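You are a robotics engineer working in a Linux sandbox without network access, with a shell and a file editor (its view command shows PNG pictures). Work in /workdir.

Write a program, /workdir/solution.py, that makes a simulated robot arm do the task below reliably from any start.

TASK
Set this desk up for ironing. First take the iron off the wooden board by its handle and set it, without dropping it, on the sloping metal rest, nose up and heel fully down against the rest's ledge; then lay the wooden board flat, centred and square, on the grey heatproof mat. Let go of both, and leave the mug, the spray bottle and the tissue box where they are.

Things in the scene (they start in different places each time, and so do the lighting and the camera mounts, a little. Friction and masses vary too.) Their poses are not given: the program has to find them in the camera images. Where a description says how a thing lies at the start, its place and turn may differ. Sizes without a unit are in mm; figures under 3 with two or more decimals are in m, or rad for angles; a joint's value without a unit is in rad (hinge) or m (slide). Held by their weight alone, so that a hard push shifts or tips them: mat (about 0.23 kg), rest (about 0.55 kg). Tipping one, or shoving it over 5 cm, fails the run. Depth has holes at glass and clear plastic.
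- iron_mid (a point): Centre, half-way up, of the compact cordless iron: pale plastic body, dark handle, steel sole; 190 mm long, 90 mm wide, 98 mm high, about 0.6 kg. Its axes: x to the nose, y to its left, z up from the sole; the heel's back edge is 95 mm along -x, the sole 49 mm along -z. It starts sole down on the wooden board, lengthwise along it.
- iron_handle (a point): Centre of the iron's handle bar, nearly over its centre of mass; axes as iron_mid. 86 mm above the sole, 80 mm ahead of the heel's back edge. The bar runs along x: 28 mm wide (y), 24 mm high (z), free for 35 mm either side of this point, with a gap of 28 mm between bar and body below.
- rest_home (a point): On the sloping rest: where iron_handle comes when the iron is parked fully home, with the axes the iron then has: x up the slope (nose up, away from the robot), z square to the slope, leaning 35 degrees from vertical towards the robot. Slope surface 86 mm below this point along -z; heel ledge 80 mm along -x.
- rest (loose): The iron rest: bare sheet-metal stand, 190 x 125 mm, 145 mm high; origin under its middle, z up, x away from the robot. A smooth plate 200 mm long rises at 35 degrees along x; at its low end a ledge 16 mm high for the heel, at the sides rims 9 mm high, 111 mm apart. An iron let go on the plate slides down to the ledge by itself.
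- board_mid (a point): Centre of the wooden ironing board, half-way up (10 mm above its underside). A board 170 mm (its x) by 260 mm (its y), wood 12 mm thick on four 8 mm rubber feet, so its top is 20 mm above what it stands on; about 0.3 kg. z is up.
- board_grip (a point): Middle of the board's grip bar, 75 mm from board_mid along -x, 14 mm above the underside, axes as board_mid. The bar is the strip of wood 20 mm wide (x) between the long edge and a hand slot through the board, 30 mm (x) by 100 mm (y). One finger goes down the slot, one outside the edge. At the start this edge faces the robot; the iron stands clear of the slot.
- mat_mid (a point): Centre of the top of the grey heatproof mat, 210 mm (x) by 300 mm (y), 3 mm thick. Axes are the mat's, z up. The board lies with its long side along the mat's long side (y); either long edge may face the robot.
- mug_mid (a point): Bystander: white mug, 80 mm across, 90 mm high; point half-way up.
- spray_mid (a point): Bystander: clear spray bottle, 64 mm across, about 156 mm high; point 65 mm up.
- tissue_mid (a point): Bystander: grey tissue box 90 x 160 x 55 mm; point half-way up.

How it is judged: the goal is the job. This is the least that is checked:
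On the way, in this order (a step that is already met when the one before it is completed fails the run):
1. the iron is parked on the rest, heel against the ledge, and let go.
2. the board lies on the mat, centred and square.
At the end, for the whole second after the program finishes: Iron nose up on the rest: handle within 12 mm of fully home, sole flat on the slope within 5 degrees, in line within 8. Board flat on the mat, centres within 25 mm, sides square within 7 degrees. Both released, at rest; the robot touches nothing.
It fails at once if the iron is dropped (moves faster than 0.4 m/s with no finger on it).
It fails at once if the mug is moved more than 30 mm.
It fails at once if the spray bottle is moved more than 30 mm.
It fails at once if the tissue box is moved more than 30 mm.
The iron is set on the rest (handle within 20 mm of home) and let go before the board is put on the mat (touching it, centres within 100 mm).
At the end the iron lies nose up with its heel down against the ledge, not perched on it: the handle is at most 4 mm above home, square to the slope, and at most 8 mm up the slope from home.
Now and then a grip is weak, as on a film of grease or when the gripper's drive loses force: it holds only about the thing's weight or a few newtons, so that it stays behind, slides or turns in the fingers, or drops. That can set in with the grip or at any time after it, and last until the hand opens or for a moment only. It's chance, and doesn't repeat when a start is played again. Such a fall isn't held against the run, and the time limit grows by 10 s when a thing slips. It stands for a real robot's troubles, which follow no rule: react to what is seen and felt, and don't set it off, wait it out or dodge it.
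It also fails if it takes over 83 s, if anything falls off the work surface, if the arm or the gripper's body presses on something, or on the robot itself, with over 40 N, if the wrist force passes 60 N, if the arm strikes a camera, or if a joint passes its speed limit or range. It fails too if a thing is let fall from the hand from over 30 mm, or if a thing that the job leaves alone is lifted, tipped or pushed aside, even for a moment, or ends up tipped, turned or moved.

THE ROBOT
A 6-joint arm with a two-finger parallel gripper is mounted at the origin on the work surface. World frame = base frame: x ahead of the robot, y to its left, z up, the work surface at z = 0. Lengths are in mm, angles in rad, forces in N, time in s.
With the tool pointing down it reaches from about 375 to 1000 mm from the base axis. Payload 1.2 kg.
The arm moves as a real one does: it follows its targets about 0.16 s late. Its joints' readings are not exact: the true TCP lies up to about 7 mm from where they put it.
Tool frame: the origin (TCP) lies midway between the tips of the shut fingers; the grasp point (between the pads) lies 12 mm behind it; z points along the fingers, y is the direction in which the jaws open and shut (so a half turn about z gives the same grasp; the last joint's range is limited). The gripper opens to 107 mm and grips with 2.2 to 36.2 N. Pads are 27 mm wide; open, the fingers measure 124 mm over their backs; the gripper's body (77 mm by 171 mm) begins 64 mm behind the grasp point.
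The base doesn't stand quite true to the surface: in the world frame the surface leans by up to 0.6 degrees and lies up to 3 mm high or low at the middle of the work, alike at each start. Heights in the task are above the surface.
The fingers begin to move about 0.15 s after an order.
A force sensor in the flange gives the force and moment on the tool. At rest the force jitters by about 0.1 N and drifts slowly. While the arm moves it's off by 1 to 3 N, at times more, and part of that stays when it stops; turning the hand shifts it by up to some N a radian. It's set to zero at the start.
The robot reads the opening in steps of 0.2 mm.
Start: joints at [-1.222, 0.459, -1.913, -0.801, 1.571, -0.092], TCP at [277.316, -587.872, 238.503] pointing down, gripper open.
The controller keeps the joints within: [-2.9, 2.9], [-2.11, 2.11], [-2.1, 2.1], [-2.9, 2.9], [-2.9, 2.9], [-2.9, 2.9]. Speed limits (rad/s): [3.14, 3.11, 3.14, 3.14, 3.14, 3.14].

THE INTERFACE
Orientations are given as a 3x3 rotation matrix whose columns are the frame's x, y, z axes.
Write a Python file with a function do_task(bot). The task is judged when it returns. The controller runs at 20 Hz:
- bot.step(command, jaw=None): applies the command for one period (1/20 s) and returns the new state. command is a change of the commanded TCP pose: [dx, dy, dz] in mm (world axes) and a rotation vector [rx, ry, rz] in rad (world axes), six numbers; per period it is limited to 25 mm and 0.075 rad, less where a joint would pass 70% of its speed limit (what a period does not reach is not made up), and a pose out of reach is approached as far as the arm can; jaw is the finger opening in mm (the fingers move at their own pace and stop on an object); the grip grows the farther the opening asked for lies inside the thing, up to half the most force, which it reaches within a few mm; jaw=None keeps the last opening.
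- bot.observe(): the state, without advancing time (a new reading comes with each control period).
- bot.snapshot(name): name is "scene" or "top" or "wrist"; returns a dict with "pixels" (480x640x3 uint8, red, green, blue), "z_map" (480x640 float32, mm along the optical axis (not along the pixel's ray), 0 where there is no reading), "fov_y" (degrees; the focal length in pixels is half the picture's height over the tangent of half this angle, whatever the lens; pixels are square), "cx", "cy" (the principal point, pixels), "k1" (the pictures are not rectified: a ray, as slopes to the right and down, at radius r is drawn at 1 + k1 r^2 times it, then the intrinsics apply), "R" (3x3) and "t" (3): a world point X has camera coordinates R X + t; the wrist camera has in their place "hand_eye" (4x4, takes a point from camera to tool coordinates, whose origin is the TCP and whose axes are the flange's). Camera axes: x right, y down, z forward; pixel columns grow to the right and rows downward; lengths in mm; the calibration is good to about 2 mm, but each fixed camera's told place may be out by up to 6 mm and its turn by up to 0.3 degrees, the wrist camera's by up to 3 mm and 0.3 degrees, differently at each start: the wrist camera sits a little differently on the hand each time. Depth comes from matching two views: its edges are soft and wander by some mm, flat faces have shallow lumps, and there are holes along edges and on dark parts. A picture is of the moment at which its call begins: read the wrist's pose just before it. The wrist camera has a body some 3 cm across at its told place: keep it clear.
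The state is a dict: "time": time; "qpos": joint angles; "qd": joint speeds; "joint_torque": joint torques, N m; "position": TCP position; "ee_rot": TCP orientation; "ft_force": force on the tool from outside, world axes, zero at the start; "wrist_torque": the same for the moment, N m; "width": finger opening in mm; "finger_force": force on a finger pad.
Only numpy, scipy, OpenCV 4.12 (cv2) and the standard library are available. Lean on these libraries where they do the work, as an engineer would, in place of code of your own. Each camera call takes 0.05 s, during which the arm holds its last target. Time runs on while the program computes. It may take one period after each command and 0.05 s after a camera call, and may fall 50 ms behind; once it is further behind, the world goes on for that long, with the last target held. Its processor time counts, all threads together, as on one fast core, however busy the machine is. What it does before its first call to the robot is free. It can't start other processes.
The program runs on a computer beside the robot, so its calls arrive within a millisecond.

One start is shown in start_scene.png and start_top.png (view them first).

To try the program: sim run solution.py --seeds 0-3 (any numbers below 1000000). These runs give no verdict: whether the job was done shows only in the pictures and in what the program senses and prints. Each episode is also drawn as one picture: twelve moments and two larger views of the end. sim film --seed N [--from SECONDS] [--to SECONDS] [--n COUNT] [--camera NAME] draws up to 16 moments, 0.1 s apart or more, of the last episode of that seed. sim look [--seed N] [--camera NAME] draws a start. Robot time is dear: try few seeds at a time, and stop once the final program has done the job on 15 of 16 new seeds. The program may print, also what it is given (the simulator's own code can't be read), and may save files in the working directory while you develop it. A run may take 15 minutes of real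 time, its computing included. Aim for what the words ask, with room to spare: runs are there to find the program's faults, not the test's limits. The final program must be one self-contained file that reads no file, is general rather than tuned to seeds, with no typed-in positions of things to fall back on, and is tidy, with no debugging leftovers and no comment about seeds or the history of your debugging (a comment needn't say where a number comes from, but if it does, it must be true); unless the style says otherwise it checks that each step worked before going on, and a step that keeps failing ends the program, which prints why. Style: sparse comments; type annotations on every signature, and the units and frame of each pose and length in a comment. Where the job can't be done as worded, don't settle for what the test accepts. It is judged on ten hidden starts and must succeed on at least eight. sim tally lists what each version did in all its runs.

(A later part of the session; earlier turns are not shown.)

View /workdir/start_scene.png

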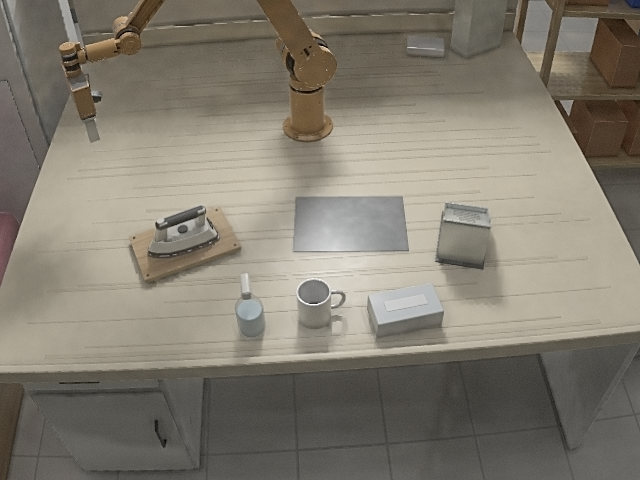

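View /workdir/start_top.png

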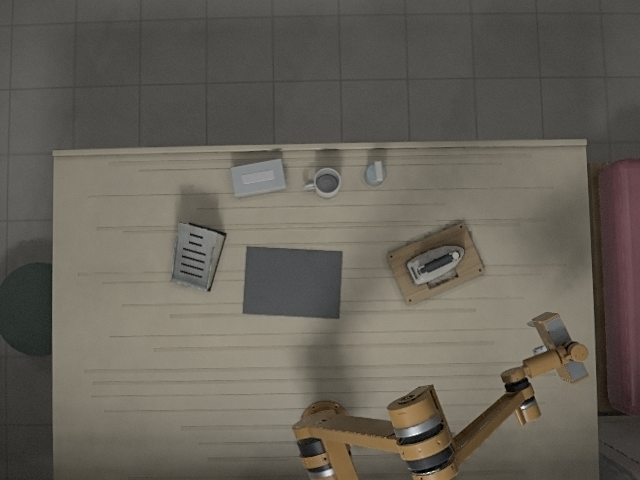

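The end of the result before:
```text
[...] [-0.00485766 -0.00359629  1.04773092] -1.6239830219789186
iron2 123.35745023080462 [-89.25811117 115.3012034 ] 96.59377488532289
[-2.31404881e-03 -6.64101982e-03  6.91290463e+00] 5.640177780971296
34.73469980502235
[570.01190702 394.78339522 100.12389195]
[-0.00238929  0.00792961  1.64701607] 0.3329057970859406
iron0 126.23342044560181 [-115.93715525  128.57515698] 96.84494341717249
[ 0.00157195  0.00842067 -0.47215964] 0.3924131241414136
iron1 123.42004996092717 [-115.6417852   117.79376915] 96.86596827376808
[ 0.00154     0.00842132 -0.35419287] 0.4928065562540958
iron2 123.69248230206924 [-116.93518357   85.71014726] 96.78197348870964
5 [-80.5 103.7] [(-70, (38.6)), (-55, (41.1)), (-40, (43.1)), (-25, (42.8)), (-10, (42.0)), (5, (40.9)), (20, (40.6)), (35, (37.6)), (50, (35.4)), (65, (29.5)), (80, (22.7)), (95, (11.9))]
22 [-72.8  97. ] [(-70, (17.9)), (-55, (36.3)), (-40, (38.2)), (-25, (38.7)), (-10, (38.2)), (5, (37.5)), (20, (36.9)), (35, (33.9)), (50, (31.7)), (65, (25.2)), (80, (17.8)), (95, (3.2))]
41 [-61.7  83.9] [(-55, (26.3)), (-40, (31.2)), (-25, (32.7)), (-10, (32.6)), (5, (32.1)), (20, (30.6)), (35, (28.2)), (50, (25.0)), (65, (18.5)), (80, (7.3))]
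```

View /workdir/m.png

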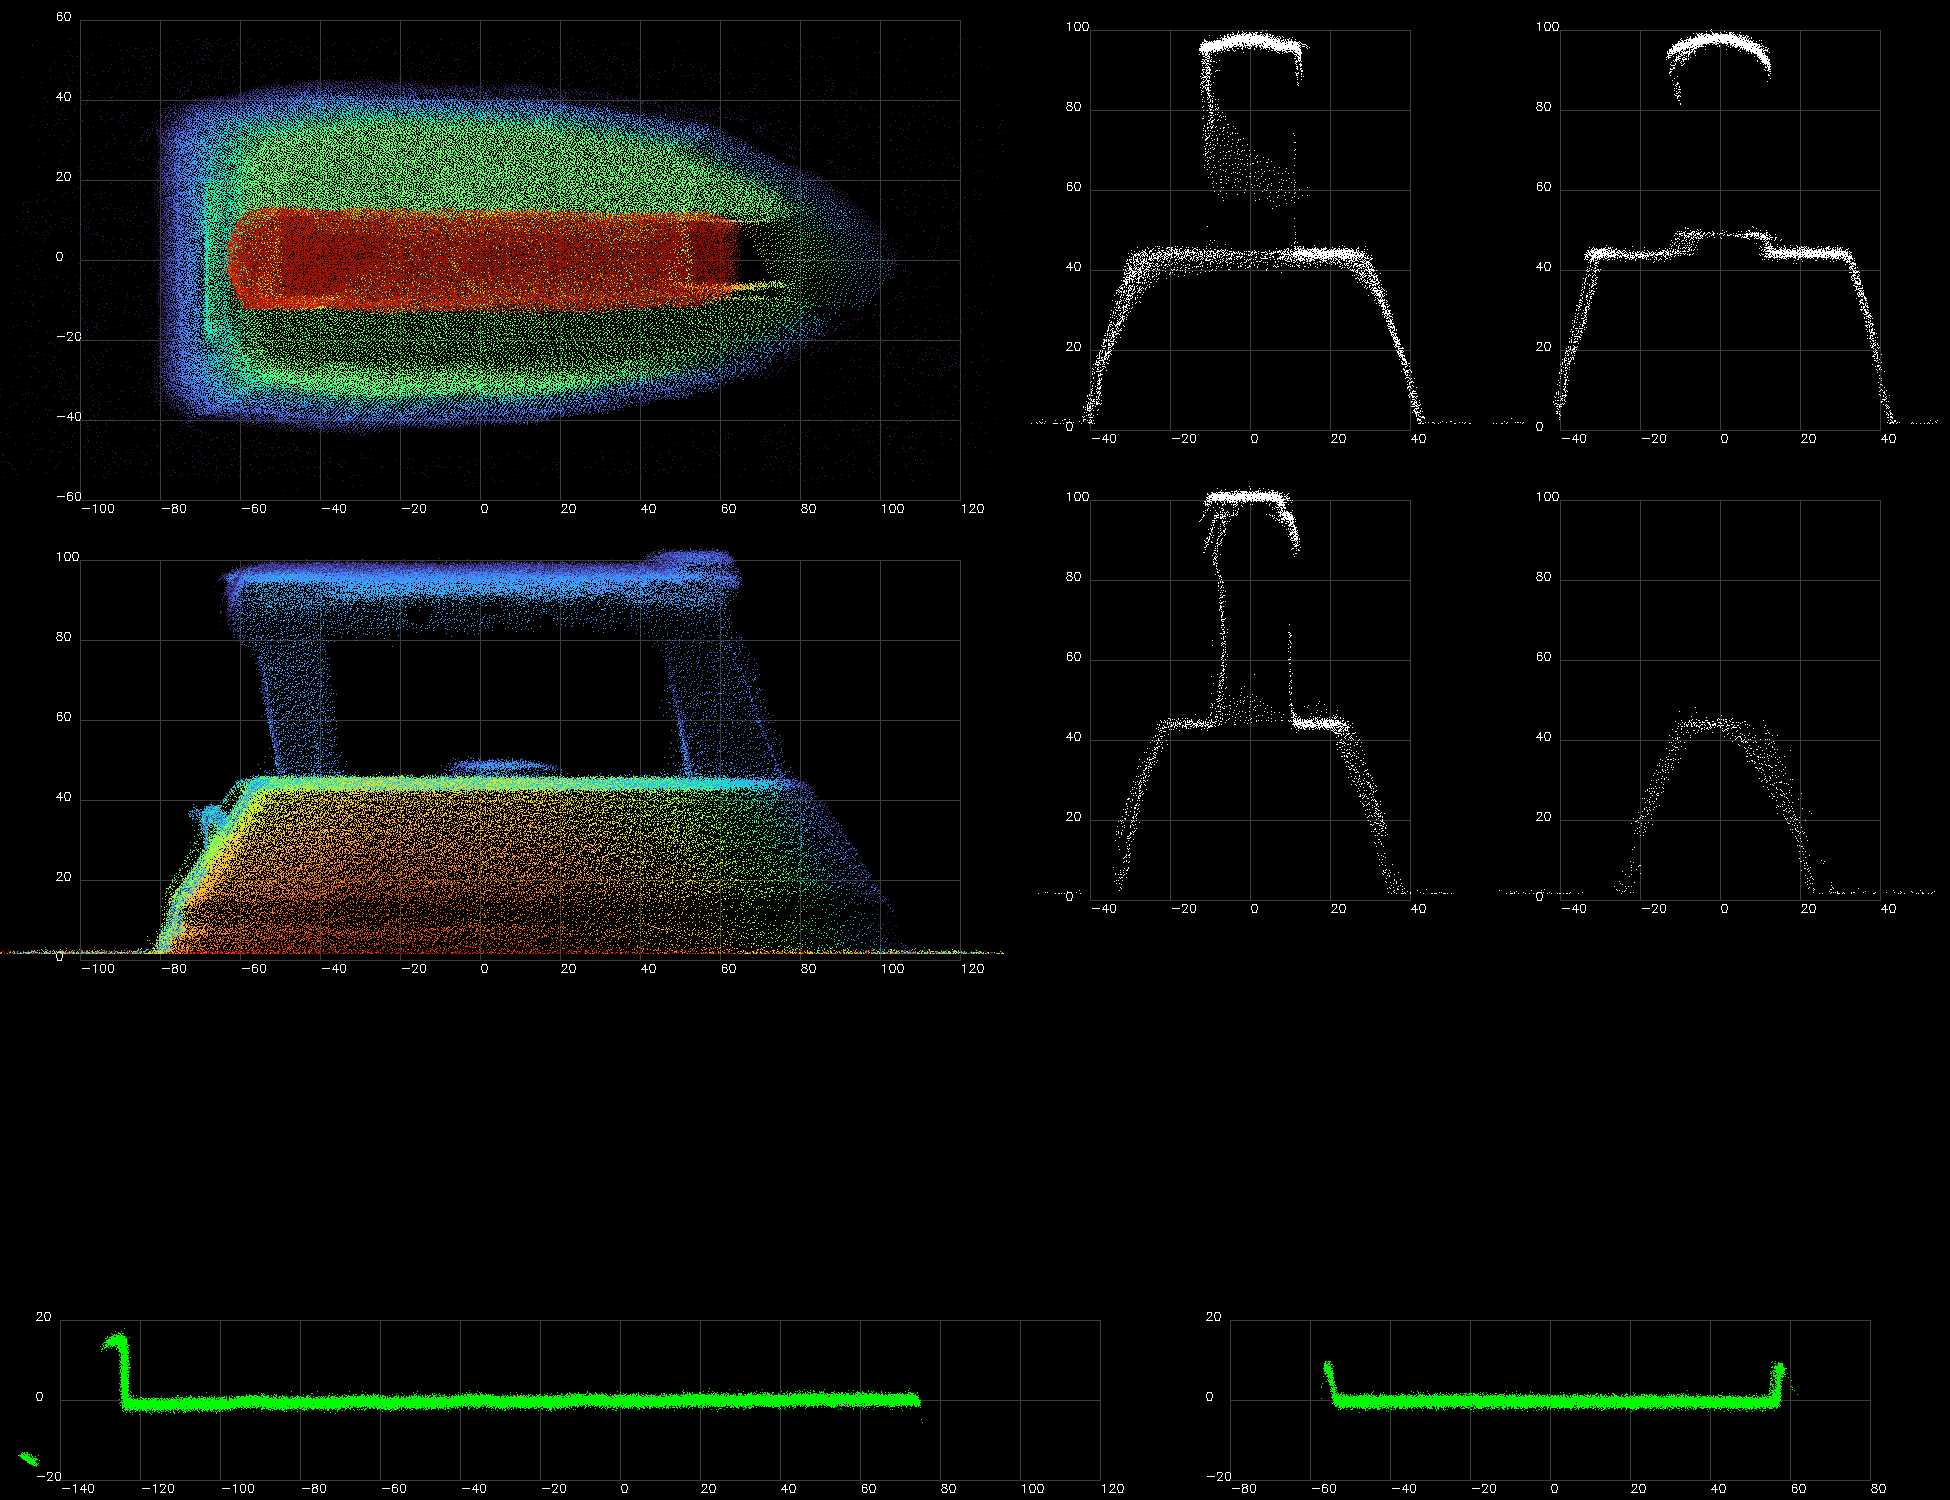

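```bash
cd /workdir; cat > solution.py <<'E'
"""Park the iron on its rest, then lay the board on the mat.

Lengths are in mm, angles in rad, forces in N, times in s. A pose is a 4x4 matrix.
Poses and points are in the world frame unless a comment names another.
"""
from __future__ import annotations

from dataclasses import dataclass
from itertools import product
from typing import Any, Callable, Optional, Sequence

import cv2
import numpy as np
from scipy import ndimage
from scipy.optimize import least_squares
from scipy.spatial import ConvexHull, cKDTree
from scipy.spatial.transform import Rotation, Slerp

Array = np.ndarray
State = dict[str, Any]
Watch = Callable[[State], bool]

PERIOD = 0.05
ATTEMPTS = 4

# Link lengths of the arm, mm.
SHOULDER, OFFSET, UPPER_ARM, FOREARM, WRIST, HAND = 263.58, 59.96, 518.4, 379.15, 153.79, 217.79
JOINT_RANGE = np.array([2.86, 2.07, 2.07, 2.86, 2.86, 2.86])
# Speeds of the TCP: (mm/s, rad/s).
FAST, CARRY, SLOW, CREEP = (450.0, 1.35), (200.0, 0.9), (90.0, 0.5), (12.0, 0.2)

SLOPE = np.radians(35.0)
HEEL = np.array([-80.0, 0.0, -86.0])  # mm, iron frame (origin at iron_handle)
LEDGE_HEIGHT = 29.0  # mm above the desk, where the rest's plate meets its ledge
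BOARD_TOP = 20.0  # mm above the board's feet
BAR_X = -75.0  # mm, grip bar in the board frame (origin under its middle, level with its feet)
IRON_LIFT, BOARD_LIFT = 14.0, 20.0  # mm
# Outlines from above: (x min, x max, half width), mm, in each thing's own frame.
IRON_OUTLINE, BOARD_OUTLINE, MAT_OUTLINE = (-80, 110, 45), (-85, 85, 130), (-105, 105, 150)


class StepFailed(Exception):
    """A step did not work; the message says why."""


# ---------------------------------------------------------------- geometry

def shift(x: float = 0.0, y: float = 0.0, z: float = 0.0) -> Array:
    pose = np.eye(4)
    pose[:3, 3] = x, y, z  # mm
    return pose


def turn(axis: str, angle: Any) -> Array:
    pose = np.tile(np.eye(4), np.shape(angle) + (1, 1))
    pose[..., :3, :3] = Rotation.from_euler(axis, np.asarray(angle)[..., None]).as_matrix()
    return pose


def to_world(pose: Array, points: Array) -> Array:
    return points @ pose[:3, :3].T + pose[:3, 3]


def to_local(pose: Array, points: Array) -> Array:
    return (points - pose[:3, 3]) @ pose[:3, :3]


def between(a: Array, b: Array) -> Array:
    """Pose b in the frame of pose a."""
    return np.linalg.inv(a) @ b


def heading(pose: Array) -> float:
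    return float(np.arctan2(pose[1, 0], pose[0, 0]))


def lean(pose: Array) -> float:
    return float(np.arccos(np.clip(pose[2, 2], -1, 1)))


def wrap(angle: Any, period: float = 2 * np.pi) -> Any:
    return (angle + period / 2) % period - period / 2


def levelled(pose: Array) -> Array:
    return shift(*pose[:3, 3]) @ turn("z", heading(pose))


def polyline(poses: Sequence[Array], per_leg: int = 12) -> Array:
    """Poses along straight legs through the given ones."""
    keys = np.array(poses)
    knots = np.arange(len(keys))
    s = np.linspace(0, knots[-1], per_leg * knots[-1] + 1)
    path = np.tile(np.eye(4), (len(s), 1, 1))
    path[:, :3, :3] = Slerp(knots, Rotation.from_matrix(keys[:, :3, :3]))(s).as_matrix()
    path[:, :3, 3] = resample(s, knots, keys[:, :3, 3])
    return path


def resample(at: Array, knots: Array, rows: Array) -> Array:
    return np.column_stack([np.interp(at, knots, column) for column in rows.T])


def outside(outline: Sequence[float], points: Array) -> Array:
    """Distance (mm) from an outline to points given in its frame; 0 inside it."""
    back, front, half = outline
    dx = np.abs(points[..., 0] - (back + front) / 2) - (front - back) / 2
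    return np.hypot(np.maximum(dx, 0), np.maximum(np.abs(points[..., 1]) - half, 0))


def thin(points: Array, count: int) -> Array:
    return points[np.random.default_rng(0).permutation(len(points))[:count]]


# ---------------------------------------------------------------- arm

def forward(q: Array) -> Array:
    """TCP pose(s) for joint angles q."""
    q1, q2, q3, q4, q5, q6 = q.T
    return (turn("z", q1) @ shift(0, OFFSET, SHOULDER) @ turn("y", q2) @ shift(z=UPPER_ARM)
            @ turn("y", -q3) @ shift(z=FOREARM) @ turn("y", q4 - np.pi / 2) @ shift(x=WRIST)
            @ turn("x", q5 - np.pi / 2) @ turn("z", -q6) @ turn("x", np.pi) @ shift(z=HAND))


def inverse(path: Array) -> Optional[Array]:
    """Joint angles for TCP poses with the wrist folded under (q5 < 0); None if out of reach."""
    centre = path[:, :3, 3] - HAND * path[:, :3, 2]
    radius = np.hypot(centre[:, 0], centre[:, 1])
    if radius.min() < 3 * OFFSET:
        return None
    q1 = np.arctan2(centre[:, 1], centre[:, 0]) - np.arcsin(OFFSET / radius)
    hand = turn("z", -q1) @ path @ turn("x", np.pi)
    pitch, roll, spin = Rotation.from_matrix(hand[:, :3, :3]).as_euler("YXZ").T
    x = np.sqrt(radius**2 - OFFSET**2) + WRIST * np.cos(pitch)
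    z = centre[:, 2] - SHOULDER - WRIST * np.sin(pitch)
    cosine = (x**2 + z**2 - UPPER_ARM**2 - FOREARM**2) / (2 * UPPER_ARM * FOREARM)
    if np.abs(cosine).max() > 0.95:
        return None
    bend = np.arccos(cosine)
    q2 = np.arctan2(x, z) - np.arctan2(FOREARM * np.sin(bend), UPPER_ARM + FOREARM * cosine)
    q4 = pitch + 1.5 * np.pi - q2 - bend
    q = np.column_stack([q1, q2, -bend, q4, -np.pi / 2 - roll, wrap(np.pi - spin)])
    smooth = (np.abs(np.diff(q, axis=0)) < np.pi).all()
    return q if smooth and (np.abs(q) < JOINT_RANGE).all() else None


def increments(path: Array) -> Array:
    """Steps between TCP poses as rows [dx, dy, dz, rx, ry, rz], world axes."""
    rotations = Rotation.from_matrix(path[:, :3, :3])
    return np.hstack([np.diff(path[:, :3, 3], axis=0),
                      (rotations[1:] * rotations[:-1].inv()).as_rotvec()])


def tcp_pose(state: State) -> Array:
    pose = shift(*state["position"])
    pose[:3, :3] = state["ee_rot"]
    return pose


class Arm:
    """Smooth, force-watched motion. self.q holds the commanded joint angles."""

    def __init__(self, bot: Any) -> None:
        self.bot = bot
        self.state: State = bot.observe()
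        self.q: Array = np.array(self.state["qpos"])

    @property
    def pose(self) -> Array:
        return forward(self.q)

    def wait(self, seconds: float, jaw: Optional[float] = None) -> Array:
        """Hold still; returns the force (N, world axes) at the end."""
        forces = []
        for _ in range(round(seconds / PERIOD)):
            self.state = self.bot.step(np.zeros(6), jaw)
            forces.append(self.state["ft_force"])
        return np.mean(forces[-3:], axis=0)

    def set_jaw(self, opening: float) -> None:
        """Order an opening (mm) and wait until the fingers have stopped."""
        self.wait(0.3, opening)
        for _ in range(25):
            before = self.state["width"]
            self.wait(0.1)
            if abs(self.state["width"] - before) < 0.3:
                return

    def follow(self, joints: Array, speed: tuple[float, float], watch: Optional[Watch] = None,
               jaw: Optional[float] = None, max_force: float = 25.0) -> bool:
        """Run along a dense joint path; returns True if `watch` stopped it."""
        joints = np.vstack([self.q, joints])
        steps = increments(forward(joints))
        durations = np.max([np.linalg.norm(steps[:, :3], axis=1) / speed[0],
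                            np.linalg.norm(steps[:, 3:], axis=1) / speed[1],
                            np.abs(np.diff(joints, axis=0)).max(axis=1) / 1.8], axis=0)
        times = np.r_[0, np.cumsum(durations + 1e-9)]
        ramp = 3 if speed == CREEP else 7
        ticks = np.arange(-(ramp // 2), np.ceil(times[-1] / PERIOD) + ramp // 2 + 1) * PERIOD
        joints = ndimage.uniform_filter1d(resample(ticks, times, joints), ramp, 0, mode="nearest")
        start_force = self.state["ft_force"]
        for q, step in zip(joints[1:], increments(forward(joints))):
            self.state, self.q = self.bot.step(step, jaw), q
            if watch and watch(self.state):
                return True
            if np.linalg.norm(self.state["ft_force"] - start_force) > max_force:
                self.ease_off()
                raise StepFailed("the hand ran into something")
        return False

    def ease_off(self) -> None:
        """Take the target back to where the lagging arm really is."""
        q = np.array(self.state["qpos"])
        path = forward(np.linspace(self.q, q, 1 + max(1, int(np.abs(q - self.q).max() / 0.02))))
        for step in increments(path):
            self.state = self.bot.step(step)
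        self.q = q

    def move(self, poses: Sequence[Array], speed: tuple[float, float], **options: Any) -> bool:
        """Straight legs through TCP poses."""
        joints = inverse(polyline([self.pose, *poses], 8))
        if joints is None:
            raise StepFailed("a move is out of reach")
        return self.follow(joints, speed, **options)

    def swing(self, *goals: Array, jaw: Optional[float] = None) -> None:
        """Fast move of the empty hand, straight in joint space."""
        legs = [np.linspace(a, b, 12) for a, b in zip([self.q, *goals], goals)]
        self.follow(np.vstack(legs), FAST, jaw=jaw, max_force=30.0)

    def touch(self, travel: Array, force: float) -> bool:
        """Creep by up to `travel` (mm, world axes) until resisted by `force`; True on contact."""
        free = self.wait(0.35)
        direction = travel / np.linalg.norm(travel)

        def resisted(state: State) -> bool:
            return (free - state["ft_force"]) @ direction > force

        touched = self.move([shift(*travel) @ self.pose], CREEP, watch=resisted)
        if touched:
            self.ease_off()
        return touched

    def fold_wrist(self) -> None:
        """Take joint 5 through zero: only then does the hand reach the near part of the desk."""
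        base = self.q[0]
        self.swing(np.array([base + 0.1, 0.45, -1.7, 0.7, 0.4, 0.0]),
                   np.array([base + 0.1, 0.45, -1.7, 0.7, -0.4, 0.0]),
                   np.array([base + 0.3, 0.5, -1.6, 2.2, -np.pi / 2, 0.0]))
        self.wait(0.4)
        if np.abs(self.state["qpos"] - self.q).max() > 0.03:
            raise StepFailed("the wrist did not fold under")


# ---------------------------------------------------------------- perception

@dataclass
class View:
    """One picture, as images of per-pixel values."""
    points: Array  # mm, world frame
    height: Array  # mm above the desk; NaN where there is no usable depth
    ground: Array  # mm, world frame: where each pixel's ray meets the desk
    colour: Array
    holes: Array
    camera: Array  # pose


def take_view(bot: Any, name: str) -> View:
    hand = tcp_pose(bot.observe())
    shot = bot.snapshot(name)
    if name == "wrist":
        camera, stride, noise = hand @ shot["hand_eye"], 2, 1.5
    else:
        camera, stride, noise = np.eye(4), 1, 10.0
        camera[:3, :3], camera[:3, 3] = shot["R"].T, -shot["R"].T @ shot["t"]
    depth = cv2.medianBlur(shot["z_map"], 3)
    jump = cv2.morphologyEx(depth, cv2.MORPH_GRADIENT, np.ones((3, 3)))
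    depth, jump = depth[::stride, ::stride], jump[::stride, ::stride]

    focal = 240 / np.tan(np.radians(shot["fov_y"]) / 2)
    matrix = np.array([[focal, 0, shot["cx"]], [0, focal, shot["cy"]], [0, 0, 1]])
    pixels = np.dstack(np.meshgrid(np.arange(0.0, 640, stride), np.arange(0.0, 480, stride)))
    slopes = cv2.undistortPoints(pixels.reshape(-1, 1, 2), matrix, np.array([shot["k1"], 0, 0, 0]))
    rays = np.dstack([slopes.reshape(pixels.shape), np.ones(depth.shape)]) @ camera[:3, :3].T
    points = camera[:3, 3] + rays * depth[..., None]
    usable = (depth > 0) & (jump < 6 * noise)
    if name == "wrist":
        tool = to_local(hand, points)
        fingers = (tool[..., 2] < 4) & (np.abs(tool[..., 0]) < 20)
        fingers &= np.abs(tool[..., 1]) > bot.observe()["width"] / 2 - 4
        usable &= ~fingers & (tool[..., 2] > -55)

    sample = points[usable][::11]
    desk = np.array([0.0, 0.0, 0.0])  # z = desk . (x, y, 1)
    for band in (15.0, 4 * noise, 2 * noise, noise, noise):
        design = np.c_[sample[:, :2], np.ones(len(sample))]
        near = np.abs(sample[:, 2] - design @ desk) < band
        if near.sum() > 300:
            desk = np.linalg.lstsq(design[near], sample[near, 2], rcond=None)[0]
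    normal = np.array([-desk[0], -desk[1], 1.0])
    height = np.where(usable, points @ normal - desk[2], np.nan)
    ground = camera[:3, 3] + rays * ((desk[2] - camera[:3, 3] @ normal) / (rays @ normal))[..., None]
    colour = cv2.blur(shot["pixels"].astype(np.float32), (3, 3))[::stride, ::stride]
    return View(points, height, ground, colour, depth == 0, camera)


def blobs(mask: Array, least: int) -> list[Array]:
    """Connected parts of a mask with at least `least` pixels, largest first."""
    _, labels, stats, _ = cv2.connectedComponentsWithStats(mask.astype(np.uint8))
    areas = stats[1:, cv2.CC_STAT_AREA]
    return [labels == i + 1 for i in np.argsort(-areas) if areas[i] >= least]


def solid(*pieces: Sequence[Sequence[float]]) -> list[Array]:
    """Face planes of convex pieces, each given by its corners on the +y side."""
    return [np.unique(ConvexHull(np.vstack([p, np.multiply(p, (1, -1, 1))])).equations.round(5), axis=0)
            for p in pieces]


def box(x: Sequence[float], half_width: float, z: Sequence[float]) -> list[tuple[float, ...]]:
    return list(product(x, [half_width], z))


# Corners in mm, iron frame: body, handle bar, rear post, front post, button.
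IRON = solid(
    [(-80, 35, -86), (-72, 39.5, -86), (-40, 44, -86), (15, 42, -86), (50, 36, -86), (80, 24, -86),
     (108, 2, -86), (-77, 33, -72), (103, 2, -72), (-58, 24, -42), (-40, 30.5, -42), (-10, 32, -42),
     (20, 30, -42), (50, 24, -42), (68, 16, -42), (83, 2, -42)],
    [(x, y, s * z) for x in (-62, 63) for s in (-1, 1) for y, z in ((3, 12), (9, 9.5), (13.5, 3.5))],
    [(-50, 12, -42), (-33, 12, -42), (-58, 12, 10), (-41, 12, 10)],
    [(52, 10, -42), (76, 10, -42), (42, 10, 10), (60, 10, 10)],
    box((44, 62), 9, (5, 15)))
# Corners in mm, rest_home frame: plate, ledge; then the two rims.
REST = solid(box((-80, 119), 56, (-106, -86)), box((-84, -80), 58, (-106, -70)))
REST += [ConvexHull(list(product((-80, 70), (side * 55.5, side * 58), (-106, -77)))).equations
         for side in (-1, 1)]


def surface_distance(model: list[Array], points: Array) -> tuple[Array, Array]:
    """Signed distance (mm) and face normal for points in the model's frame."""
    faces = np.array([planes[(points @ planes[:, :3].T + planes[:, 3]).argmax(axis=1)]
                      for planes in model])
    distances = (faces[..., :3] * points).sum(axis=2) + faces[..., 3]
    nearest = distances.argmin(axis=0), np.arange(len(points))
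    return distances[nearest], faces[nearest][:, :3]


def register(model: list[Array], points: Array, guess: Array) -> tuple[Array, float]:
    """Pose of a model fitted to points, and the share of the points that lie on it."""
    if len(points) < 150:
        return guess, 0.0
    pose = guess
    for scale, count in ((8.0, 500), (3.0, 800), (1.0, 1500)):
        local = to_local(pose, thin(points, count))

        def moved(x: Array) -> Array:
            return Rotation.from_rotvec(x[3:] / 60).apply(local) + x[:3]

        def residual(x: Array) -> Array:
            return surface_distance(model, moved(x))[0]

        def jacobian(x: Array) -> Array:
            normals = surface_distance(model, moved(x))[1]
            return np.hstack([normals, np.cross(moved(x) - x[:3], normals) / 60])

        fit = least_squares(residual, np.zeros(6), jacobian, loss="cauchy", f_scale=scale,
                            x_scale=10.0, max_nfev=15, ftol=1e-3)
        correction = shift(*fit.x[:3])
        correction[:3, :3] = Rotation.from_rotvec(fit.x[3:] / 60).as_matrix()
        pose = pose @ np.linalg.inv(correction)
    return pose, float(np.mean(np.abs(fit.fun) < 3.0))


def rectangle(points: Array, outline: Sequence[float]) -> tuple[Array, float]:
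    """Level pose (x across, away from the robot) of a rectangle, and its size error (mm)."""
    centre, size, angle = cv2.minAreaRect(points[:, :2].astype(np.float32))
    yaw = wrap(np.radians(angle) + (size[0] > size[1]) * np.pi / 2, np.pi)
    error = max(abs(min(size) - 2 * outline[1]), abs(max(size) - 2 * outline[2]))
    return shift(*centre, np.median(points[:, 2])) @ turn("z", yaw), error


def find_mat(view: View, height_band: float, tolerance: float) -> Array:
    """Pose of the mat's top: the greyer patch on the desk that has its size."""
    warmth = (view.colour[..., 0] - view.colour[..., 2]) / (view.colour.sum(axis=2) + 1)
    flat = np.abs(view.height) < height_band
    desk_warmth = np.median(warmth[flat])
    best, best_error = None, tolerance
    for drop in (0.015, 0.025, 0.035, 0.045):
        grey = ndimage.binary_opening(flat & (warmth < desk_warmth - drop))
        for blob in blobs(grey, 1500)[:3]:
            top = view.ground[blob]
            top = top + (view.camera[:3, 3] - top) * 3.0 / view.camera[2, 3]
            pose, error = rectangle(top, MAT_OUTLINE)
            if error < best_error:
                best, best_error = pose, error
    if best is None:
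        raise StepFailed("the mat is not to be seen")
    return best


def find_board(view: View) -> Array:
    """Pose of the board lying flat, its slot on the -x side."""
    tall = ndimage.binary_dilation(view.height > BOARD_TOP + 12, iterations=4)
    top = ndimage.binary_opening((np.abs(view.height - BOARD_TOP - 1.5) < 5.5) & ~tall)
    for blob in blobs(top, 3000):
        points = view.points[blob]
        pose, error = rectangle(points, BOARD_OUTLINE)
        if error < 12:
            local = to_local(pose, points)
            near, far = (np.sum(outside((x - 8, x + 8, 40), local) == 0) for x in (-50, 50))
            return pose @ turn("z", np.pi * (near > far)) @ shift(z=-BOARD_TOP)
    raise StepFailed("the board is not to be seen lying flat")


def under_rest(home: Array, points: Array) -> Array:
    """Which points lie on the rest or its stand."""
    return (to_local(home, points)[..., 2] < -66) & (outside((-25, 180, 66), to_local(ledge(home), points)) < 6)


def ledge(home: Array) -> Array:
    """Level pose of the middle of the corner between the rest's plate and its ledge."""
    return levelled(home @ shift(*HEEL))


def find_rest(view: View, guess: Array) -> Array:
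    """The pose rest_home."""
    points = view.points[view.height > 15]
    local = to_local(guess, points)
    near = (outside((-84, 119, 58), local) < 25) & (local[:, 2] > -98) & (local[:, 2] < -62)
    points = points[near]
    home, share = register(REST, points, guess)
    if share < 0.4 or abs(lean(home) - SLOPE) > 0.05:
        raise StepFailed("the rest is not to be seen standing")
    return home


def find_iron(view: View, home: Array, bystanders: Array) -> Array:
    """Pose of the iron (origin at iron_handle), standing on or leaning on anything."""
    mask = (view.height > BOARD_TOP + 7) & ~under_rest(home, view.points)
    mask[mask] = np.isinf(cKDTree(bystanders[:, :2]).query(view.points[mask][:, :2],
                                                          distance_upper_bound=18)[0])
    best, best_share = None, 0.7
    for blob in blobs(ndimage.binary_closing(mask, iterations=3), 1200)[:2]:
        points = view.points[blob & mask]
        dark = view.colour[blob & mask].sum(axis=1)
        centre = points.mean(axis=0)
        along = np.linalg.svd(thin(points, 1000) - centre, full_matrices=False)[2][0]
        for x in (along, -along):
            upright = turn("z", np.arctan2(x[1], x[0])) @ turn("y", -np.arcsin(x[2]))
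            local = to_local(upright, points)
            handle = local[local[:, 2] > np.percentile(local[:, 2], 97) - 15].mean(axis=0)
            pose, share = register(IRON, points, upright @ shift(*handle) @ shift(z=-10))
            if share > best_share:
                best, best_share = pose, share
    if best is None or lean(best) > 1.0:
        raise StepFailed("the iron is not to be seen with its handle up")
    return best


def survey(view: View) -> tuple[Array, Array, Array]:
    """From above, roughly: the iron's handle (a point), rest_home, and the bystanders' points."""
    radius = np.linalg.norm(view.ground[..., :2], axis=2)
    reach = (radius > 330) & (radius < 1000) & (view.ground[..., 0] > 280)
    robot = ndimage.binary_dilation(view.height > 200, iterations=6)
    handle = home = None
    for blob in blobs((view.height > 72) & reach & ~robot, 200):
        points, heights = view.points[blob], view.height[blob]
        centre = points.mean(axis=0)
        _, spread, axes = np.linalg.svd(points - centre, full_matrices=False)
        normal = axes[2] * np.sign(axes[2, 2])
        spread /= np.sqrt(len(points))
        if home is None and spread[1] > 22 and abs(np.arccos(normal[2]) - SLOPE) < 0.15:
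            slope = shift(*centre) @ turn("z", np.arctan2(-normal[1], -normal[0])) @ turn("y", -SLOPE)
            home = slope @ shift(x=(LEDGE_HEIGHT - heights.mean()) / np.sin(SLOPE)) @ shift(*-HEEL)
        elif handle is None and spread[0] > 30 and 103 < np.percentile(heights, 90) < 135:
            handle = centre
    if handle is None or home is None:
        raise StepFailed("the iron or the rest is not to be seen from above")
    clear_plastic = ndimage.binary_opening(view.holes, iterations=3)
    points = np.vstack([view.points[(view.height > 38) & reach & ~robot],
                        view.ground[clear_plastic & reach & ~robot]])
    other = np.linalg.norm(points[:, :2] - handle[:2], axis=1) > 125
    other &= outside((-25, 180, 66), to_local(ledge(home), points)) > 12
    return handle, home, thin(points[other], 1500)


# ---------------------------------------------------------------- planning

def carry_paths(start: Array, goal: Array, outline: Sequence[float], obstacles: Array,
                yaw_change: float) -> list[Array]:
    """Level paths of a thing, those that keep best clear of the obstacle points first."""
    obstacles = thin(obstacles, 500)
    scored = []
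    for back, front in product((0, 50, 100, 150), (0, 50, 100)):
        keys = np.array([start[:3, 3], start[:3, 3] - (back, 0, 0),
                         goal[:3, 3] - (front, 0, 0), goal[:3, 3]])
        s = np.r_[0, 0.5, np.linspace(1, 2, 24), 2.5, 3]
        path = turn("z", heading(start) + yaw_change * np.clip(s - 1, 0, 1))
        path[:, :3, 3] = resample(s, np.arange(4), keys)
        local = (obstacles - path[:, None, :3, 3]) @ path[:, :3, :3]
        gaps = outside(outline, local).min(axis=1)
        wanted = min(40.0, gaps[0], gaps[-1])
        if gaps.min() >= min(wanted - 2, 12.0):
            scored.append((20 * max(wanted - gaps.min(), 0) + back + front, path))
    return [path for _, path in sorted(scored, key=lambda item: item[0])]


def approach(home: Array) -> list[Array]:
    """Iron poses: level before the rest, tilted before the ledge, and over the plate."""
    level = ledge(home) @ shift(-215, 0, BOARD_TOP + IRON_LIFT - LEDGE_HEIGHT) @ shift(*-HEEL)
    return [level, home @ shift(-50, 0, 30), home @ shift(10, 0, 30)]


# ---------------------------------------------------------------- the job

class Job:
    def __init__(self, bot: Any) -> None:
        self.bot = bot
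        self.arm = Arm(bot)
        top = take_view(bot, "top")
        self.iron_at, self.home, self.bystanders = survey(top)
        self.board_at = self.iron_at * (1, 1, 0)
        self.mat = find_mat(top, 15.0, 25.0)

    def report(self, text: str) -> None:
        print(f"{self.arm.state['time']:5.1f} s  {text}")

    def obstacles(self) -> Array:
        """Points on the bystanders and around the rest."""
        stand = np.array(list(product(np.linspace(-25, 175, 14), np.linspace(-63, 63, 8), [0])))
        return np.vstack([thin(self.bystanders, 380), to_world(ledge(self.home), stand)])

    def look(self, target: Array, distance: float, yaw: float = 0.0, tilt: float = 0.0) -> View:
        """View a point from `distance` (mm), facing `yaw`, the hand tilted outwards as needed."""
        azimuth = np.arctan2(target[1], target[0])
        for angle in np.arange(tilt, 0.8, 0.1):
            outwards = turn("z", azimuth) @ turn("y", -angle) @ turn("z", -azimuth)
            hand = outwards @ turn("z", yaw + np.pi) @ turn("x", np.pi)
            aim = np.array([80, 0, -159]) + distance * np.array([-0.23, 0, 0.973])  # mm, tool frame
            q = inverse((shift(*target) @ hand @ shift(*-aim))[None])
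            if q is not None and q[0, 3] < 2.75:
                self.arm.swing(q[0], jaw=107.0)
                self.arm.wait(0.4)
                return take_view(self.bot, "wrist")
        raise StepFailed("no place to look from")

    def look_at_rest(self) -> View:
        view = self.look(to_world(self.home, np.array([15, 0, -75])), 380, heading(self.home), 0.2)
        self.home = find_rest(view, self.home)
        return view

    def let_go(self, opening: float) -> None:
        """Open to `opening` (mm) and back out along the fingers, then upwards."""
        self.arm.set_jaw(opening)
        hand = self.arm.pose
        for back, inwards in product((60, 45), (60, 100)):
            out = hand @ shift(z=-back)
            towards_base = -inwards * out[:2, 3] / np.linalg.norm(out[:2, 3])
            for up in (shift(z=max(225 - out[2, 3], 10)) @ out,
                       shift(*towards_base, max(225 - out[2, 3], 10)) @ out, out):
                if inverse(polyline([hand, out, up], 4)) is not None:
                    self.arm.move([out], CARRY)
                    self.arm.move([up], FAST)
                    return

    # -------- iron

    def plan_iron(self, iron: Array) -> tuple[Array, Array, bool]:
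        """The hand's pose in the iron frame, the iron's path after lifting, and if it ends level."""
        level, tilted, over = approach(self.home)
        lifted = shift(z=IRON_LIFT) @ iron
        local = between(ledge(self.home), iron)
        at_rest = local[0, 3] > -125 and abs(local[1, 3]) < 70 and abs(heading(local)) < 0.6
        if at_rest:
            along = np.clip(between(self.home, iron)[0, 3], -50, 10)
            paths = [polyline([lifted, shift(z=10) @ lifted, self.home @ shift(along, 0, 32)])]
        else:
            start = levelled(lifted)
            start[2, 3] = max(start[2, 3] + 60 * np.sin(lean(iron)), level[2, 3] - 6)
            short = wrap(heading(level) - heading(start))
            paths = [np.vstack([polyline([lifted, start], 4), path])
                     for change in (short, short - np.copysign(2 * np.pi, short))
                     for path in carry_paths(start, level, IRON_OUTLINE, self.obstacles(), change)[:3]]
        for path, side, tilt in product(paths, (np.pi, 0.0), (0.0, 0.15, -0.15, 0.3, -0.3)):
            grasp = turn("y", tilt) @ turn("z", side) @ turn("x", np.pi) @ shift(z=19)
            ending = polyline([path[-1], over if at_rest else tilted, over, self.home], 4)
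            whole = np.vstack([[shift(z=45) @ iron, iron], path, ending])
            if inverse(whole @ grasp) is not None:
                return grasp, path, not at_rest
        raise StepFailed("no clear way within reach from the iron to the rest")

    def grasp_seen(self, expected: Array) -> Array:
        """The hand's pose in the iron frame, as the wrist camera sees it."""
        self.arm.wait(0.3)
        hand = tcp_pose(self.arm.state)
        view = take_view(self.bot, "wrist")
        guess = hand @ np.linalg.inv(expected)
        points = view.points[(view.height > BOARD_TOP + 7) & ~under_rest(self.home, view.points)]
        points = points[outside(IRON_OUTLINE, to_local(guess, points)) < 15]
        iron, share = register(IRON, points, guess)
        grasp = between(iron, hand)
        self.report(f"in hand {share:.2f} {grasp[:3, 3].round(1)} {Rotation.from_matrix(between(expected, grasp)[:3, :3]).as_rotvec(degrees=True).round(1)}")
        if share < 0.6 or self.arm.state["width"] < 22:
            raise StepFailed("the iron has left the fingers")
        return grasp

    def carry_iron(self, path: Array, grasp: Array, speed: tuple[float, float]) -> None:
        joints = inverse(path @ grasp)
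        if joints is None:
            raise StepFailed("the iron has turned in the fingers so that the rest is out of reach")
        if self.arm.follow(joints, speed, lambda state: state["width"] < 22):
            raise StepFailed("the iron slipped out of the fingers")

    def set_down(self, limit: float) -> None:
        """Lower whatever is still in the fingers, by up to `limit` (mm), until it is supported."""
        self.arm.wait(0.3)
        if self.arm.state["width"] > 14:
            self.arm.touch(np.array([0, 0, -limit]), 3.0)

    def move_iron(self, iron: Array) -> None:
        arm = self.arm
        planned, path, ends_level = self.plan_iron(iron)
        hand = iron @ planned
        above = shift(z=45) @ hand
        arm.swing(inverse(above[None])[0], jaw=62.0)
        arm.wait(0.2)
        try:
            arm.move([hand], SLOW, max_force=10.0)
            arm.wait(0.15)
            arm.set_jaw(10.0)
            if not 24 < arm.state["width"] < 32:
                raise StepFailed("the fingers did not close on the iron's handle")
            arm.move([path[0] @ planned], SLOW)

            def checked() -> Array:
                grasp = self.grasp_seen(planned)
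                slip = between(planned, grasp)
                if slip[2, 3] < -11 or abs(slip[0, 3]) > 20 or lean(slip) > 0.3:
                    raise StepFailed("the iron slid or turned in the fingers")
                return grasp

            def go(*poses: Array, speed: tuple[float, float]) -> None:
                self.carry_iron(polyline([arm.pose @ np.linalg.inv(grasp), *poses]), grasp, speed)

            grasp = checked()
            self.carry_iron(path, grasp, CARRY)
            grasp = checked()
            _, tilted, over = approach(self.home)
            if ends_level:
                go(tilted, speed=CARRY)
                grasp = checked()
            go(over, self.home @ shift(10, 0, 18), speed=SLOW)
            grasp = checked()
            go(self.home @ shift(8, 0, 6), speed=SLOW)
            if not arm.touch(-16 * self.home[:3, 2], 2.5):
                raise StepFailed("the iron did not meet the rest's plate")
            self.report(f"plate {between(self.home, arm.pose @ np.linalg.inv(grasp))[:3, 3].round(1)}")
            arm.touch(-12 * self.home[:3, 0], 2.5)
            self.report(f"ledge {between(self.home, arm.pose @ np.linalg.inv(grasp))[:3, 3].round(1)}")
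        except StepFailed:
            self.set_down(60.0)
            raise
        finally:
            self.iron_at = (arm.pose @ np.linalg.inv(planned))[:3, 3]
            self.let_go(62.0)

    def look_at_iron(self) -> Array:
        if np.linalg.norm((self.iron_at - self.home[:3, 3])[:2]) < 90:
            view = self.look_at_rest()
        else:
            view = self.look(np.r_[self.iron_at[:2], 60], 380)
        iron = find_iron(view, self.home, self.bystanders)
        self.iron_at = iron[:3, 3]
        return iron

    def iron_parked(self, iron: Array) -> bool:
        off = between(self.home, iron)
        x, y, z = off[:3, 3]
        self.report(f"iron {off[:3, 3].round(1)} {np.degrees(lean(off)):.1f} {np.degrees(heading(off)):.1f}")
        return (abs(x) < 5 and abs(y) < 9 and abs(z) < 3
                and lean(off) < np.radians(3.5) and abs(heading(off)) < np.radians(6))

    # -------- board

    def look_at_board(self) -> Array:
        try:
            board = find_board(self.look(self.board_at, 470))
        except StepFailed:
            board = find_board(self.look(self.board_at, 560))
        self.board_at = board[:3, 3]
        return board

    def board_laid(self, board: Array) -> bool:
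        off = between(self.mat, board)
        skew = wrap(heading(off), np.pi)
        self.report(f"board {off[:3, 3].round(1)} {np.degrees(skew):.1f}")
        return np.linalg.norm(off[:2, 3]) < 12 and abs(skew) < np.radians(3.5)

    def plan_board(self, board: Array) -> tuple[Array, Array]:
        """The hand's pose in the board frame and the board's path after lifting."""
        start, goal = shift(z=BOARD_LIFT) @ board, shift(z=BOARD_LIFT - 3) @ self.mat
        change = wrap(heading(goal) - heading(start), np.pi)
        options = []
        for path in carry_paths(start, goal, BOARD_OUTLINE, self.obstacles(), change):
            for side in (np.pi / 2, -np.pi / 2):
                grasp = shift(BAR_X, 0, 2) @ turn("z", side) @ turn("x", np.pi)
                joints = inverse(np.vstack([[shift(z=60) @ board, board], path]) @ grasp)
                if joints is not None:
                    options.append((np.abs(joints[:, 5]).max(), grasp))
            if options:
                return min(options, key=lambda option: option[0])[1], path
        raise StepFailed("no clear way within reach from the board to the mat")

    def board_sag(self, grasp: Array) -> float:
        """How far (mm) the board's far edge hangs below where it should be in the hand."""
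        self.arm.wait(0.3)
        expected = tcp_pose(self.arm.state) @ np.linalg.inv(grasp)
        view = take_view(self.bot, "wrist")
        local = to_local(expected, view.points[view.height > 12])
        local = local[outside((-25, 60, 110), local) == 0]
        if len(local) < 500 or self.arm.state["width"] < 14:
            raise StepFailed("the board has left the fingers")
        plane = np.linalg.lstsq(np.c_[local[:, :2], np.ones(len(local))], local[:, 2], rcond=None)[0]
        self.report(f"board in hand {plane.round(3)}")
        return float(BOARD_TOP - min(plane @ (85, y, 1) for y in (-130, 130)))

    def move_board(self, board: Array) -> None:
        arm = self.arm
        grasp, path = self.plan_board(board)
        hand = board @ grasp
        high = inverse((shift(z=170) @ hand)[None])
        arm.swing(*([] if high is None else high), inverse((shift(z=60) @ hand)[None])[0], jaw=40.0)
        arm.wait(0.2)
        try:
            arm.move([shift(z=5) @ hand], SLOW, max_force=10.0)
            if not arm.touch(np.array([0, 0, -14.0]), 2.5):
                raise StepFailed("the fingertips did not reach the desk through the slot")
            self.report(f"desk {between(board, arm.pose)[:3, 3].round(1)}")
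            arm.move([shift(z=2) @ arm.pose], SLOW)
            grasp = between(board, arm.pose)
            arm.set_jaw(4.0)
            if not 16 < arm.state["width"] < 24:
                raise StepFailed("the fingers did not close on the board's bar")
            arm.move([path[0] @ grasp], SLOW)
            if self.board_sag(grasp) > BOARD_LIFT - 8:
                raise StepFailed("the board hangs in the fingers")
            joints = inverse(path @ grasp)
            if joints is None or arm.follow(joints, CARRY, lambda state: state["width"] < 14):
                raise StepFailed("the board slipped out of the fingers")
            self.board_sag(grasp)
            arm.move([shift(z=9 - BOARD_LIFT) @ arm.pose], SLOW)
            arm.touch(np.array([0, 0, -14.0]), 3.0)
            self.report(f"mat {between(self.mat, arm.pose @ np.linalg.inv(grasp))[:3, 3].round(1)}")
        except StepFailed:
            self.set_down(BOARD_LIFT + 8)
            raise
        finally:
            self.board_at = (arm.pose @ np.linalg.inv(grasp))[:3, 3]
            self.let_go(40.0)

    # -------- sequence

    def achieve(self, what: str, locate: Callable[[], Array], done: Callable[[Array], bool],
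                move: Callable[[Array], None]) -> None:
        """Look, move and look again until a thing is seen in its place."""
        trouble = "it does not lie well enough"
        for attempt in range(ATTEMPTS + 1):
            try:
                pose = locate()
                if done(pose):
                    self.report(f"the {what} is in place")
                    return
                if attempt < ATTEMPTS:
                    move(pose)
            except StepFailed as error:
                trouble = str(error)
                self.report(trouble)
        raise StepFailed(f"could not place the {what}: {trouble}")

    def run(self) -> None:
        self.arm.fold_wrist()
        self.look_at_rest()
        self.achieve("iron", self.look_at_iron, self.iron_parked, self.move_iron)
        self.mat = find_mat(self.look(self.mat[:3, 3], 480, heading(self.mat)), 7.0, 12.0)
        self.achieve("board", self.look_at_board, self.board_laid, self.move_board)


def do_task(bot: Any) -> None:
    try:
        Job(bot).run()
    except StepFailed as error:
        print(f"Stopped: {error}")
E
cat > offline.py <<'E'
import pickle,glob,time,numpy as np,solution as S
np.set_printoptions(suppress=True,precision=1)
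class B:
    def __init__(s,shot,st=None): s.s=shot;s.st=st or dict(position=np.zeros(3),ee_rot=np.eye(3))
    def observe(s): return s.st
    def snapshot(s,n): return s.s
def d(p): return np.r_[p[:3,3],np.degrees([S.heading(p),S.lean(p)])]
if __name__=='__main__':
  for f in sorted(glob.glob('data/[stfw]_*.pkl')):
    D=pickle.load(open(f,'rb'));t=time.process_time();v=S.take_view(B(D['top']),'top');t1=time.process_time()
    h,home,by=S.survey(v);m=S.find_mat(v,15,25)
    print(f,h,d(home),len(by),by.min(0),d(m),round(t1-t,2),round(time.process_time()-t1,2))
    for n,st,s in D.get('shots',[]):
        t=time.process_time();v=S.take_view(B(s,st),'wrist')
        try:
            r={'ir':lambda:S.find_iron(v,home,by),'re':lambda:S.find_rest(v,home),'ma':lambda:S.find_mat(v,7,12)}[n[:2]]()
            print('   ',n,d(r),round(time.process_time()-t,2))
        except S.StepFailed as e: print('   ',n,e)
E
OMP_NUM_THREADS=1 OPENBLAS_NUM_THREADS=1 python3 offline.py
```

```text
data/f_-217.pkl [ 600.7 -222.4  104.8] [495.  401.6 152.6  -8.8  35. ] 1500 [ 511.5 -137.3    3. ] [529.4 104.2   8.4  -6.9   0. ] 0.14 0.09
    iron0 [ 593.9 -219.2  104.1  -46.4    1.8] 0.11
    iron1 [ 594.2 -220.9  103.8  -45.     0.9] 0.12
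    iron2 [ 591.2 -218.2  105.1  -46.5    1.6] 0.11
    mat [524.5 102.6   2.5  -6.    0. ] 0.05
    rest1 [491.9 419.8 150.2 -16.   35.1] 0.07
data/s_17992238193.pkl [ 573.4 -278.4   96.2] [442.9 363.4 147.3   9.4  35. ] 1500 [ 335.6 -687.4   -9.2] [537.1  30.4   1.    6.2   0. ] 0.1 0.09
data/s_17992238201.pkl [ 600.2 -222.1  105.2] [494.9 403.8 152.5 -10.1  35. ] 1500 [ 538.5 -137.7    2.9] [529.4 104.2   8.4  -6.9   0. ] 0.1 0.09
data/t_100739.pkl [ 529.5 -395.3   93.8] [453.5 358.7 145.9   2.9  35. ] 1500 [ 343.2 -161.4   -4.5] [499.3   8.6   0.3  -4.3   0. ] 0.09 0.09
data/t_118423.pkl [602.6 279.3 103.4] [ 455.1 -331.9  143.3   -5.9   35. ] 1500 [ 692.1 -195.1   -1.5] [602.8 -58.9   3.   -5.6   0. ] 0.08 0.07
data/t_125358.pkl [511.7 301.9 105.6] [ 492.7 -367.6  145.1    1.3   35. ] 1500 [ 673.9 -213.2   -0.3] [ 465.2 -117.6    4.9   -6.4    0. ] 0.06 0.06
data/t_147636.pkl [569.2 373.6 103.8] [ 427.  -347.   142.3  -15.8   35. ] 1500 [ 490.8 -451.6   -1.9] [512.5 -11.7   2.8   2.    0. ] 0.08 0.09
data/t_156969.pkl [ 578.  -275.4   93.8] [471.6 330.  140.2   6.6  35. ] 1500 [ 712.  -158.9   -7. ] [446.   27.4  -2.4  -2.1   0. ] 0.09 0.09
data/t_174362.pkl [ 555.1 -418.2   96.9] [474.1 377.4 144.6   2.1  35. ] 1500 [ 280.8 -221.3   -4.4] [504.   26.8   0.7  -5.4   0. ] 0.09 0.09
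data/t_223807.pkl [541.2 451.  105.7] [ 463.  -339.6  146.2  -16.8   35. ] 1500 [ 310.5 -182.     1.1] [501.4 -85.9   5.4   5.2   0. ] 0.08 0.09
data/t_23277.pkl [487.6 383.7 114.9] [ 505.  -353.   150.9    1.7   35. ] 1500 [ 597.6 -434.1    7.4] [527.5 -37.8  11.7  -5.8   0. ] 0.07 0.09
data/t_268949.pkl [474.2 403.4 110.6] [ 478.3 -357.5  152.8  -14.8   35. ] 1500 [ 473.1 -438.6    6.7] [528.7 -77.7  11.    0.    0. ] 0.08 0.09
data/t_273768.pkl [ 510.5 -423.5  100.5] [461.4 356.  151.2  -1.2  35. ] 1500 [ 707.5 -202.3   -0.3] [500.8 -42.8   5.3  -4.7   0. ] 0.08 0.09
data/t_56278.pkl [511.6 454.1 101.1] [ 458.1 -361.5  138.6   13.7   35. ] 1500 [ 295.1 -646.3   -7.8] [440.8  68.8   0.3  -6.5   0. ] 0.08 0.09
data/t_66834.pkl [ 489.9 -292.8  106.8] [439.4 371.4 154.9  17.4  35. ] 1500 [ 463.7 -127.1    6.4] [462.  136.   11.   -3.4   0. ] 0.07 0.08
data/t_91043.pkl [541.1 340.6 107.3] [ 475.4 -377.9  145.3   -3.7   35. ] 1500 [ 484.3 -466.     1.1] [542.3  24.8   6.3  -1.5   0. ] 0.08 0.09
data/t_997.pkl [562.2 410.  103.2] [ 462.7 -394.9  138.8    8.1   35. ] 1500 [ 696.9 -190.3   -5.3] [439.1 -61.   -0.3  -5.8   0. ] 0.08 0.09
data/w_-374.pkl [ 592.3 -379.   106.5] [479.1 396.9 153.4 -10.7  35. ] 1500 [ 514.5 -115.3    5.1] [551.7  76.7   9.2  -5.6   0. ] 0.1 0.1
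    iron0 [ 584.5 -378.7  103.1  -91.4    1.4] 0.11
    iron1 [ 587.  -379.8  103.3  -91.2    1.2] 0.1
    iron2 [ 586.6 -379.7  103.2  -91.5    1.3] 0.13
    mat [539.6  79.3   3.7  -5.1   0. ] 0.05
    rest_t [468.5 403.  150.1 -12.8  34.6] 0.06
    rest [469.2 403.1 150.  -12.1  34.5] 0.05
data/w_346.pkl [460.3 344.3  96.5] [ 425.8 -328.2  136.1  -12.7   35. ] 1500 [ 287.6 -655.2  -10.5] [508.3 -64.7  -4.2  -3.1   0. ] 0.08 0.09
    rest_t [ 429.5 -335.9  145.    -9.2   34.7] 0.05
    rest [ 430.1 -337.3  143.   -10.    34.8] 0.05
    mat [512.3 -60.6   1.1  -2.5   0. ] 0.06
    iron0 [461.1 357.3 107.3 -86.6   1.3] 0.09
    iron1 the iron is not to be seen with its handle up
    iron2 the iron is not to be seen with its handle up
```

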